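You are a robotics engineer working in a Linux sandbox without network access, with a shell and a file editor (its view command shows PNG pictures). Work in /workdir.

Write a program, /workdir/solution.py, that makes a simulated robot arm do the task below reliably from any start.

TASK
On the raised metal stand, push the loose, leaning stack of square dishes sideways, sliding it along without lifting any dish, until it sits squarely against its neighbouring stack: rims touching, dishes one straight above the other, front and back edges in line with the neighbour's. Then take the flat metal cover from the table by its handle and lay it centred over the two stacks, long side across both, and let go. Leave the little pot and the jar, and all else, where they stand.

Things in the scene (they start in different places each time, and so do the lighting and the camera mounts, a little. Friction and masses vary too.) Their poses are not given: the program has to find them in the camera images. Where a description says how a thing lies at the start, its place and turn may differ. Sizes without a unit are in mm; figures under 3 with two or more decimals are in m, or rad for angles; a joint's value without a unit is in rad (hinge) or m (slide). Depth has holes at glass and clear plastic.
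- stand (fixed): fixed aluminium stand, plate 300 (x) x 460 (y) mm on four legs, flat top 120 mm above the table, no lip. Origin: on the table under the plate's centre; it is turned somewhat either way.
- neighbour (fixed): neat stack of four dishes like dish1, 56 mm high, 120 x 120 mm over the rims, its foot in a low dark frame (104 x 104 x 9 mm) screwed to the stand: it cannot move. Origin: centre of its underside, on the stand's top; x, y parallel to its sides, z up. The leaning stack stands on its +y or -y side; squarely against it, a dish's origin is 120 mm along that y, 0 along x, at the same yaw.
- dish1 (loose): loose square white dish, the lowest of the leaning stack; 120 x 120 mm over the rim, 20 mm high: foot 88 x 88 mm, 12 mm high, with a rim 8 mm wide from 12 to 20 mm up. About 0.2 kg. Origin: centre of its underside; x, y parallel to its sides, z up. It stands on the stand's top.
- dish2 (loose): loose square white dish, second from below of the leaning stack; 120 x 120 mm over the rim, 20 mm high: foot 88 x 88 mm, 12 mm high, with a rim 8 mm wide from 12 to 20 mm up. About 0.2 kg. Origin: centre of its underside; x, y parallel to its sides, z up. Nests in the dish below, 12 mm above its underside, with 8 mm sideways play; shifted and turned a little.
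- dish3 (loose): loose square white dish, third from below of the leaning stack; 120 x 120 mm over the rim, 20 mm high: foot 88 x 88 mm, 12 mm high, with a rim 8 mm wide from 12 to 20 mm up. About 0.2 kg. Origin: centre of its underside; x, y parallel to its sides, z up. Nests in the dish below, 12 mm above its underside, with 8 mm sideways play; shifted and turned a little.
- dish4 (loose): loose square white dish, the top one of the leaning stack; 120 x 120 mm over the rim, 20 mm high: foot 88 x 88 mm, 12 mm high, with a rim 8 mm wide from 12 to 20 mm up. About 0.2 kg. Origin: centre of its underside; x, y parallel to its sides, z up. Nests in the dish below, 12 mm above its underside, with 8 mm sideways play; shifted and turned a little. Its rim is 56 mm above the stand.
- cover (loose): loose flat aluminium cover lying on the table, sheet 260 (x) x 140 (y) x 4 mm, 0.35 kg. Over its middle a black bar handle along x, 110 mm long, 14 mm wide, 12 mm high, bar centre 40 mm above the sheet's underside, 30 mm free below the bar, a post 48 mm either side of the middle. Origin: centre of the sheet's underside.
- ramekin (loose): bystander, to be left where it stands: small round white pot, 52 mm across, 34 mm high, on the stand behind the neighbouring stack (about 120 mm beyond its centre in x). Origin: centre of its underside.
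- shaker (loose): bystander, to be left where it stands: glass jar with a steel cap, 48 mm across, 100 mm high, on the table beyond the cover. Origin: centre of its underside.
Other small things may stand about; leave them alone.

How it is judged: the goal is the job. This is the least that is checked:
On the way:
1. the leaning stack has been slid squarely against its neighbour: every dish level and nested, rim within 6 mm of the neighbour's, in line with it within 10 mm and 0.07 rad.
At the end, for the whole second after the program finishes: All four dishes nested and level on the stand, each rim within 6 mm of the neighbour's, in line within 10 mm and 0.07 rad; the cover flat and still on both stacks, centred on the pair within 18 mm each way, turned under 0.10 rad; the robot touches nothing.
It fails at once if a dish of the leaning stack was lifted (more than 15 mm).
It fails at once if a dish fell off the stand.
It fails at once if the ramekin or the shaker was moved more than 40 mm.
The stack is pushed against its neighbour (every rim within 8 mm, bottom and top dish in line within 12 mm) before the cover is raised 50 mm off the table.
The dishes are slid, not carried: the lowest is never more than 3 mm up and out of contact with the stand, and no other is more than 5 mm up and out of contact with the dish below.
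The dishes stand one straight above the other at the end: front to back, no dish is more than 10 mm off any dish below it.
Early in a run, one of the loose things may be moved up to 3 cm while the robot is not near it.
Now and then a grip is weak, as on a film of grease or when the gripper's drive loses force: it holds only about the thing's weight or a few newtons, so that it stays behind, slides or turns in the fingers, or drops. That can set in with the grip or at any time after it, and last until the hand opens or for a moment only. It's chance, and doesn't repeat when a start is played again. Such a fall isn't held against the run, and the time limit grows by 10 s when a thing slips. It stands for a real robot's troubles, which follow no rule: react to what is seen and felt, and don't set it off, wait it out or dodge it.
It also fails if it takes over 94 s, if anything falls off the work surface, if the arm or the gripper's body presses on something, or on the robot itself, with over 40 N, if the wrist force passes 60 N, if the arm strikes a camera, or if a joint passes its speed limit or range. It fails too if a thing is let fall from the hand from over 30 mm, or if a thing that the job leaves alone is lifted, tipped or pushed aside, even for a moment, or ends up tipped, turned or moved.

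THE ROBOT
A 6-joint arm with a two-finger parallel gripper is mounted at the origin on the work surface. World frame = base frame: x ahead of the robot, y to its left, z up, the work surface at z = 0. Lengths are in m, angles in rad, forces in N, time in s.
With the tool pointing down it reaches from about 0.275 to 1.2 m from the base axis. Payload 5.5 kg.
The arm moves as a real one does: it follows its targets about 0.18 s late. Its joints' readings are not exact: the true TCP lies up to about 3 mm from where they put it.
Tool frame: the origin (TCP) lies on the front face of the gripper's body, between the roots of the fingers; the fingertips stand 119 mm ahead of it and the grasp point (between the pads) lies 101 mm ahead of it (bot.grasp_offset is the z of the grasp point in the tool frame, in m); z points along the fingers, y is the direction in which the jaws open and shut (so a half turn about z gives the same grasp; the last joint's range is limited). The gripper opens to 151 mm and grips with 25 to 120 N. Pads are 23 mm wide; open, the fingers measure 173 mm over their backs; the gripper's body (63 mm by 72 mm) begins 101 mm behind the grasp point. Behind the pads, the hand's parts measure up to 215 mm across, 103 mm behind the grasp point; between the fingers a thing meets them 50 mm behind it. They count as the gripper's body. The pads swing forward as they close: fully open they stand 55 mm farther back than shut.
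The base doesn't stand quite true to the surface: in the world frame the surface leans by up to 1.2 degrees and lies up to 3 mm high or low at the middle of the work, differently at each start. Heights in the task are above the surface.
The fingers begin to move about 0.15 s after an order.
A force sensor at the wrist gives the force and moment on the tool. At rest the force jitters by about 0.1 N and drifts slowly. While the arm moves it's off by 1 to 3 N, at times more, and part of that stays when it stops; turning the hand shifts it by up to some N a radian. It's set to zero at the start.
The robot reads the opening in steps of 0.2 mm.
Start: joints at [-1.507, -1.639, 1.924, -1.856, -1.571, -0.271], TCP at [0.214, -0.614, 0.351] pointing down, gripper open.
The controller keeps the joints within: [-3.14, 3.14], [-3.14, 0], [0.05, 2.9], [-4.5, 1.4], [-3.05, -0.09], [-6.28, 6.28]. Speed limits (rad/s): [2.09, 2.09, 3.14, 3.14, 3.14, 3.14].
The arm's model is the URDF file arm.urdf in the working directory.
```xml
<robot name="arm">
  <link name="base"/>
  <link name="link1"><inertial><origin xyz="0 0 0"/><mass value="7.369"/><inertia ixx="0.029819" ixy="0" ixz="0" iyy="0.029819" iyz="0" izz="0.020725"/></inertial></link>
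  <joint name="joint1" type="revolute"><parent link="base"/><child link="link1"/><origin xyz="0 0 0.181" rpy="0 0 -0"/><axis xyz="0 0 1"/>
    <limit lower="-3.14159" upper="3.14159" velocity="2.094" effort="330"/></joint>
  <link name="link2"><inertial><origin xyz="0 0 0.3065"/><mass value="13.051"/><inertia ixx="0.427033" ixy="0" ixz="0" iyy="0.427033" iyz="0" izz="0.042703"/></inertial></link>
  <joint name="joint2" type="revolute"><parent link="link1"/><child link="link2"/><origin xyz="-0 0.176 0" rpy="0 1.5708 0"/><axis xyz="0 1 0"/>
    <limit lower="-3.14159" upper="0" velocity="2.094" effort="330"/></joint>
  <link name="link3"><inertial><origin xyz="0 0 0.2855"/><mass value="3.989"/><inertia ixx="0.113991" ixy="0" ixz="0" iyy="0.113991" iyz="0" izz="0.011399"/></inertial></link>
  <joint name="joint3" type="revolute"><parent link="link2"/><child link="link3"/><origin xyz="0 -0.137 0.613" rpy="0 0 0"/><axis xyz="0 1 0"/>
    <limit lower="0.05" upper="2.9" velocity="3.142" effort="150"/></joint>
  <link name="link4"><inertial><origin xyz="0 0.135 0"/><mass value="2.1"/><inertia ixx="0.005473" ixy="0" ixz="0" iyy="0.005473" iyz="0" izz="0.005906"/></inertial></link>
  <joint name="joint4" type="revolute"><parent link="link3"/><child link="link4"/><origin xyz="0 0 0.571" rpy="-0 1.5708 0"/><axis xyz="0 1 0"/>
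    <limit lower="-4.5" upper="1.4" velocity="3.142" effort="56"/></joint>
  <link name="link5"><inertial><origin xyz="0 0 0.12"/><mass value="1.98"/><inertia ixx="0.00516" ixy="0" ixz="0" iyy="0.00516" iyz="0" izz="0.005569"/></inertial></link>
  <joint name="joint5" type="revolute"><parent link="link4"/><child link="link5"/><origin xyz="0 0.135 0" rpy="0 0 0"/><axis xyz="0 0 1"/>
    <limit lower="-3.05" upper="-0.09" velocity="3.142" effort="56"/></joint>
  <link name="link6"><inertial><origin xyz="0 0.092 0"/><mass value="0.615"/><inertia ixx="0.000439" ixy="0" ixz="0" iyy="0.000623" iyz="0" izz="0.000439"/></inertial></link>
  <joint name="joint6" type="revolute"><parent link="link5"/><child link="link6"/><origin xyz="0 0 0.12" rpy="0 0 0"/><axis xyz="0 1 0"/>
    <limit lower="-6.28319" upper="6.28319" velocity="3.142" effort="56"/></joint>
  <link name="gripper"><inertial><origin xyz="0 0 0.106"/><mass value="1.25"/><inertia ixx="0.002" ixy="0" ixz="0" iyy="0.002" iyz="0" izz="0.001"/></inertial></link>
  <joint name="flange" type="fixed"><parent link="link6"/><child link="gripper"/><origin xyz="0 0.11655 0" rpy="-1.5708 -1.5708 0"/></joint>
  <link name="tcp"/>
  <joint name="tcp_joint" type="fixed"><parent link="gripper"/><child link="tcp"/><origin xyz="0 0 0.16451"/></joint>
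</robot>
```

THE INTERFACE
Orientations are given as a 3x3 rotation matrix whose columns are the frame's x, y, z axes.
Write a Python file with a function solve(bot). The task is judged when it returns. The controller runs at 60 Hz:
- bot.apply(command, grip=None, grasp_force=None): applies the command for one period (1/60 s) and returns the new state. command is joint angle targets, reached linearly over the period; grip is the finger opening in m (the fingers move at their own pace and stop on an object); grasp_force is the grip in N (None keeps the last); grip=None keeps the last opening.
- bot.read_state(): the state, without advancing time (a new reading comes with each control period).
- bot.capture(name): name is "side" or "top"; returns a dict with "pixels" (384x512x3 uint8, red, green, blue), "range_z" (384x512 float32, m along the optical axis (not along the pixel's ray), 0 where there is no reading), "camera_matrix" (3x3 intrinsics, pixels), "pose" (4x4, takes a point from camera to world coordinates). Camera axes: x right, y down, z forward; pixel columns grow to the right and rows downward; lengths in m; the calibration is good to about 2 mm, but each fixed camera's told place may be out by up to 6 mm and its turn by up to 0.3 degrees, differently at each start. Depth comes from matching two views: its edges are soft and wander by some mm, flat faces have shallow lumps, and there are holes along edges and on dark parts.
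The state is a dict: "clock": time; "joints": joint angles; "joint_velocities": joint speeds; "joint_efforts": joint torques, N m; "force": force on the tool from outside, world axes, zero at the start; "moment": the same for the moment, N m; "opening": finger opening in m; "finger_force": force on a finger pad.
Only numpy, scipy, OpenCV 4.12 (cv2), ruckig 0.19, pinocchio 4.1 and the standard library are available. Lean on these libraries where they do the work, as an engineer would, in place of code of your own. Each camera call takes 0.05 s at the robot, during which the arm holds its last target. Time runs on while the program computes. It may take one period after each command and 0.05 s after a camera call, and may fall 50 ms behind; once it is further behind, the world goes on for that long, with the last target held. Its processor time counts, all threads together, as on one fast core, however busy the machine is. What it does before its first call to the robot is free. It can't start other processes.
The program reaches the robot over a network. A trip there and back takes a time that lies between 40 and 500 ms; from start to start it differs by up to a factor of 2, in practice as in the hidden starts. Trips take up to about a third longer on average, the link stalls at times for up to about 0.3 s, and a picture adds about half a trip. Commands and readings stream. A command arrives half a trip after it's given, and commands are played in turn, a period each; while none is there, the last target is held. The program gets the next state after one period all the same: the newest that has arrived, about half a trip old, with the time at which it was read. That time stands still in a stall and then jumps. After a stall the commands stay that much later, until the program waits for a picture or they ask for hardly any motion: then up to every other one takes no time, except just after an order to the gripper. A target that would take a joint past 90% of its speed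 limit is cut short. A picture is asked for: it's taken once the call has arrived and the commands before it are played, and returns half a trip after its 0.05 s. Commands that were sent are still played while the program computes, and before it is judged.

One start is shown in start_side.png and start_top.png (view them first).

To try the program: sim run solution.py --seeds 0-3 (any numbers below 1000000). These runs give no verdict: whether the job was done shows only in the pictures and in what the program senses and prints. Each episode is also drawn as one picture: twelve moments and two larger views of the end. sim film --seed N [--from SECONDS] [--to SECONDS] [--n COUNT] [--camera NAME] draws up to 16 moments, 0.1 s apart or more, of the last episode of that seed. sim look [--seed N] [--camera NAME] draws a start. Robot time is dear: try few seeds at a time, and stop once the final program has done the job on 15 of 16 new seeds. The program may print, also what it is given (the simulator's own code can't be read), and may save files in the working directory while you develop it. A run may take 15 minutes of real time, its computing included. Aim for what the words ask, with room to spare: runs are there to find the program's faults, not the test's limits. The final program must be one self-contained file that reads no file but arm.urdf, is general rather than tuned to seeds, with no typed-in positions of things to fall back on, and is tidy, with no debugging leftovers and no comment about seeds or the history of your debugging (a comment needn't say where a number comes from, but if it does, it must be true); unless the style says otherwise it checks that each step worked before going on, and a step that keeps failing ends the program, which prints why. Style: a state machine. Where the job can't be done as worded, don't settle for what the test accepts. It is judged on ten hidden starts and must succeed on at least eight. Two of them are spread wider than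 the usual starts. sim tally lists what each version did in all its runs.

View /workdir/start_side.png

View /workdir/start_top.png

```bash
cd /workdir; ls -la; sim --help; sim run --help; sim look --help; sim film --help; nproc; python3 -c "import matplotlib; print('mpl')"
```

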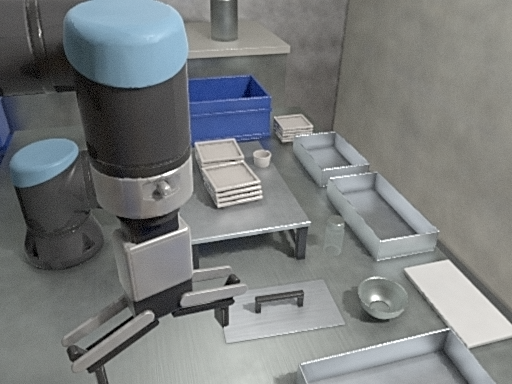

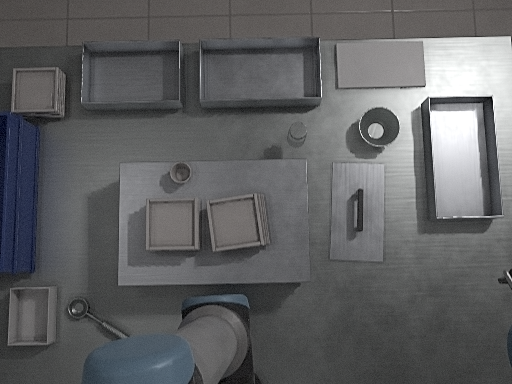

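```text
total 580
drwxr-xr-x  3 agent agent   4096 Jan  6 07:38 .
drwxr-xr-x 23 root  root    4096 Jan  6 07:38 ..
-rw-r--r--  1 agent agent   2863 Jan  1  1970 arm.urdf
drwxr-xr-x  2 agent agent   4096 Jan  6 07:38 pics
-rw-r--r--  1 agent agent 299412 Jan  1  1970 start_side.png
-rw-r--r--  1 agent agent 272491 Jan  1  1970 start_top.png
usage: sim [-h] {run,look,film,tally} ...

positional arguments:
  {run,look,film,tally}

options:
  -h, --help            show this help message and exit
usage: sim run [-h] [--seeds SEEDS] [--film] program

positional arguments:
  program

options:
  -h, --help     show this help message and exit
  --seeds SEEDS
  --film
usage: sim look [-h] [--seed SEED] [--camera CAMERA]

options:
  -h, --help       show this help message and exit
  --seed SEED
  --camera CAMERA
usage: sim film [-h] [--seed SEED] [--from START] [--to STOP] [--n N]
                [--camera CAMERA]

options:
  -h, --help       show this help message and exit
  --seed SEED
  --from START
  --to STOP
  --n N
  --camera CAMERA
4
Traceback (most recent call last):
  File "<string>", line 1, in <module>
    import matplotlib; print('mpl')
    ^^^^^^^^^^^^^^^^^
ModuleNotFoundError: No module named 'matplotlib'
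```

```bash
cd /workdir; mkdir -p data; cat > cap.py <<'E'
import numpy as np, pickle, time, os, glob
def solve(bot):
    s=bot.read_state(); print(s, bot.grasp_offset, [a for a in dir(bot) if not a.startswith('_')])
    out={'s':s,'top':[],'side':[]}
    for i in range(3):
        for c in ('top','side'):
            out[c].append(bot.capture(c)); print(c,bot.read_state()['clock'])
    n=len(glob.glob('/workdir/data/cap*.pkl'))
    pickle.dump(out,open('/workdir/data/cap_%d_%d.pkl'%(n,os.getpid()),'wb'))
    print(n, out['top'][0]['pose'],out['side'][0]['pose'],out['top'][0]['camera_matrix'],out['side'][0]['camera_matrix'])
E
sim run cap.py --seeds 0-5; ls data pics
```

```text
seed 0: ran (2.19 s)
  peaks (forces smoothed over 0.04 s; joint_speed as a share of its limit): {'wrist_N': 0.04, 'joint_speed': 0.0}
  printed:
    {'clock': 0.0, 'joints': array([-1.50702194, -1.63871203,  1.92424193, -1.85629177, -1.57079894,
           -0.27105691]), 'joint_velocities': array([ 5.18636148e-04, -3.07039915e-04, -1.07556925e-03, -1.58255357e-04,
           -7.61843171e-04, -5.62665369e-05]), 'joint_efforts': array([-3.44524083e-01, -3.98396133e+01, -4.73128733e+01, -4.59198877e+00,
            3.25810852e-03,  1.57984830e-02]), 'force': array([0., 0., 0.]), 'moment': array([-3.50165655e-05, -4.92694264e-04,  2.98035884e-04]), 'finger_force': 0.0, 'opening': 0.150829} 0.1007 ['PlanningError', 'apply', 'capture', 'grasp_offset', 'read_state']
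    top 0.1167
    side 0.25
    top 0.4417
    side 0.5917
    top 0.725
    side 0.8583
    3 [[ 0.01097299 -0.98864367  0.1498776   0.31997447]
     [-0.99988396 -0.00926452  0.01209255 -0.09887799]
     [-0.01056668 -0.1499929  -0.98863061  1.39147525]
     [ 0.          0.          0.          1.        ]] [[ 0.94741831 -0.19177002  0.2561695   0.21900869]
     [-0.31956795 -0.52553467  0.78847298 -0.99776545]
     [-0.01657952 -0.82887729 -0.55918472  0.76158592]
     [ 0.          0.          0.          1.        ]] [[526.6254322    0.         259.49795136]
     [  0.         526.6254322  191.87999409]
     [  0.           0.           1.        ]] [[440.34727362   0.         256.73004992]
     [  0.         440.34727362 191.17416865]
     [  0.           0.           1.        ]]
seed 1: ran (2.13 s)
  peaks (forces smoothed over 0.04 s; joint_speed as a share of its limit): {'wrist_N': 0.05, 'joint_speed': 0.0}
  printed:
    {'clock': 0.0, 'joints': array([-1.50699539, -1.63868766,  1.92420495, -1.85631819, -1.57079138,
           -0.27098689]), 'joint_velocities': array([-0.00016811,  0.00011965, -0.00174565,  0.00024364,  0.00101091,
            0.00081143]), 'joint_efforts': array([ 7.43307982e-01, -4.08182146e+01, -4.71116180e+01, -4.55018066e+00,
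            1.00427403e-01,  3.70337932e-02]), 'force': array([0., 0., 0.]), 'moment': array([0.00571061, 0.00380685, 0.00215182]), 'finger_force': 0.0, 'opening': 0.150829} 0.1007 ['PlanningError', 'apply', 'capture', 'grasp_offset', 'read_state']
    top 0.1
    side 0.2417
    top 0.3833
    side 0.5167
    top 0.6667
    side 0.8083
    2 [[ 0.01458958 -0.99027908  0.13832748  0.34157126]
     [-0.99959905 -0.01780251 -0.02201824 -0.06120959]
     [ 0.02426677 -0.13795078 -0.99014176  1.37367981]
     [ 0.          0.          0.          1.        ]] [[ 0.95872683 -0.1775516   0.22207724  0.24793207]
     [-0.28345732 -0.53574412  0.79538053 -0.99095644]
     [-0.02224451 -0.82550207 -0.56396057  0.7702164 ]
     [ 0.          0.          0.          1.        ]] [[526.6254322    0.         259.49795136]
     [  0.         526.6254322  191.87999409]
     [  0.           0.           1.        ]] [[440.34727362   0.         256.73004992]
     [  0.         440.34727362 191.17416865]
     [  0.           0.           1.        ]]
seed 2: ran (2.11 s)
  peaks (forces smoothed over 0.04 s; joint_speed as a share of its limit): {'wrist_N': 0.04, 'joint_speed': 0.0}
  printed:
    {'clock': 0.0, 'joints': array([-1.5069596 , -1.6386868 ,  1.92422183, -1.85629418, -1.57082021,
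           -0.27096546]), 'joint_velocities': array([-0.00026125, -0.0004093 ,  0.00048615,  0.00040821,  0.0008463 ,
           -0.00069644]), 'joint_efforts': array([-5.93512283e-01, -3.97138502e+01, -4.73503247e+01, -4.60027009e+00,
           -5.80315584e-03, -2.86463906e-02]), 'force': array([0., 0., 0.]), 'moment': array([-8.76642916e-05,  8.29626388e-04,  6.25615826e-04]), 'finger_force': 0.0, 'opening': 0.150829} 0.1007 ['PlanningError', 'apply', 'capture', 'grasp_offset', 'read_state']
    top 0.1083
    side 0.2417
    top 0.3833
    side 0.5167
    top 0.65
    side 0.7833
    1 [[ 0.00244423 -0.98824488  0.15285968  0.31182888]
     [-0.99914254  0.00390437  0.04121825 -0.11040034]
     [-0.04133055 -0.15282935 -0.98738796  1.37039031]
     [ 0.          0.          0.          1.        ]] [[ 0.95586712 -0.14101999  0.25774291  0.21752118]
     [-0.29303527 -0.52083846  0.80178403 -0.99151208]
     [ 0.02117485 -0.84192676 -0.53917619  0.75869458]
     [ 0.          0.          0.          1.        ]] [[526.6254322    0.         259.49795136]
     [  0.         526.6254322  191.87999409]
     [  0.           0.           1.        ]] [[440.34727362   0.         256.73004992]
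     [  0.         440.34727362 191.17416865]
     [  0.           0.           1.        ]]
seed 3: ran (2.05 s)
  peaks (forces smoothed over 0.04 s; joint_speed as a share of its limit): {'wrist_N': 0.06, 'joint_speed': 0.0}
  printed:
    {'clock': 0.0, 'joints': array([-1.50698529, -1.63869154,  1.9241954 , -1.85629736, -1.57075563,
           -0.27100048]), 'joint_velocities': array([-5.33773090e-04,  4.28330649e-04,  8.01772475e-05,  8.34730907e-04,
           -4.05574090e-04, -6.63348449e-04]), 'joint_efforts': array([-9.63031677e-01, -4.05263176e+01, -4.72113271e+01, -4.52643121e+00,
           -3.67519023e-02, -5.80098712e-03]), 'force': array([0., 0., 0.]), 'moment': array([-0.00449564,  0.00070414,  0.00342714]), 'finger_force': 0.0, 'opening': 0.150829} 0.1007 ['PlanningError', 'apply', 'capture', 'grasp_offset', 'read_state']
    top 0.1
    side 0.225
    top 0.35
    side 0.475
    top 0.6
    side 0.725
    0 [[ 0.01497719 -0.99091489  0.1336539   0.31774096]
     [-0.99984899 -0.01366401  0.01073711 -0.10295808]
     [-0.00881331 -0.13379453 -0.9909699   1.39881382]
     [ 0.          0.          0.          1.        ]] [[ 0.96141307 -0.12880954  0.24309054  0.22117046]
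     [-0.27350179 -0.54288681  0.79402184 -0.98307073]
     [ 0.02969306 -0.82986867 -0.55716812  0.74855883]
     [ 0.          0.          0.          1.        ]] [[526.6254322    0.         259.49795136]
     [  0.         526.6254322  191.87999409]
     [  0.           0.           1.        ]] [[440.34727362   0.         256.73004992]
     [  0.         440.34727362 191.17416865]
     [  0.           0.           1.        ]]
seed 4: ran (2.14 s)
  peaks (forces smoothed over 0.04 s; joint_speed as a share of its limit): {'wrist_N': 0.03, 'joint_speed': 0.0}
  printed:
    {'clock': 0.0, 'joints': array([-1.50698898, -1.63868654,  1.9242144 , -1.85627597, -1.5707858 ,
           -0.27100254]), 'joint_velocities': array([-2.52817718e-04,  2.44574679e-05, -3.87662679e-04, -2.13100757e-04,
           -1.16779070e-03,  8.66339101e-04]), 'joint_efforts': array([ 6.26238763e-01, -4.11134335e+01, -4.70991213e+01, -4.53228336e+00,
            9.20931617e-03, -2.20170252e-02]), 'force': array([0., 0., 0.]), 'moment': array([ 0.00079749, -0.00149158,  0.00697984]), 'finger_force': 0.0, 'opening': 0.150829} 0.1007 ['PlanningError', 'apply', 'capture', 'grasp_offset', 'read_state']
    top 0.1167
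    side 0.2667
    top 0.4
    side 0.5333
    top 0.675
    side 0.8167
    5 [[-2.71232889e-02 -9.90006540e-01  1.38388505e-01  3.51956382e-01]
     [-9.99632022e-01  2.69153378e-02 -3.37417946e-03 -8.69581972e-02]
     [-3.84313633e-04 -1.38429100e-01 -9.90372272e-01  1.39959133e+00]
     [ 0.00000000e+00  0.00000000e+00  0.00000000e+00  1.00000000e+00]] [[ 0.93904604 -0.21810642  0.26574825  0.22078596]
     [-0.34275555 -0.53398891  0.77290004 -0.97760436]
     [-0.02666785 -0.81687541 -0.57619735  0.7726062 ]
     [ 0.          0.          0.          1.        ]] [[526.6254322    0.         259.49795136]
     [  0.         526.6254322  191.87999409]
     [  0.           0.           1.        ]] [[440.34727362   0.         256.73004992]
     [  0.         440.34727362 191.17416865]
     [  0.           0.           1.        ]]
seed 5: ran (2.23 s)
  peaks (forces smoothed over 0.04 s; joint_speed as a share of its limit): {'wrist_N': 0.06, 'joint_speed': 0.0}
  printed:
    {'clock': 0.0, 'joints': array([-1.50698335, -1.63871472,  1.92420747, -1.85633747, -1.57078085,
           -0.27103567]), 'joint_velocities': array([ 0.00049981,  0.00119028, -0.00038907, -0.00147281,  0.000922  ,
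           -0.00039374]), 'joint_efforts': array([-5.68498383e-01, -3.95229982e+01, -4.74540604e+01, -4.57713741e+00,
           -4.08272614e-02,  1.85367958e-02]), 'force': array([0., 0., 0.]), 'moment': array([-0.00671734, -0.00236256, -0.00057308]), 'finger_force': 0.0, 'opening': 0.150829} 0.1007 ['PlanningError', 'apply', 'capture', 'grasp_offset', 'read_state']
    top 0.125
    side 0.275
    top 0.4333
    side 0.5833
    top 0.7417
    side 0.8917
    4 [[-0.00689035 -0.98988526  0.14170284  0.32321113]
     [-0.99990403  0.00852357  0.01092193 -0.10774866]
     [-0.01201927 -0.14161398 -0.98984899  1.4011219 ]
     [ 0.          0.          0.          1.        ]] [[ 0.95756042 -0.17161343  0.23157475  0.22545561]
     [-0.28767387 -0.51902377  0.80489631 -1.00555377]
     [-0.01793822 -0.83735486 -0.54636532  0.76650178]
     [ 0.          0.          0.          1.        ]] [[526.6254322    0.         259.49795136]
     [  0.         526.6254322  191.87999409]
     [  0.           0.           1.        ]] [[440.34727362   0.         256.73004992]
     [  0.         440.34727362 191.17416865]
     [  0.           0.           1.        ]]
6 run
data:
cap_0_923.pkl
cap_1_917.pkl
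cap_2_915.pkl
cap_3_913.pkl
cap_4_2039.pkl
cap_5_2036.pkl

pics:
```

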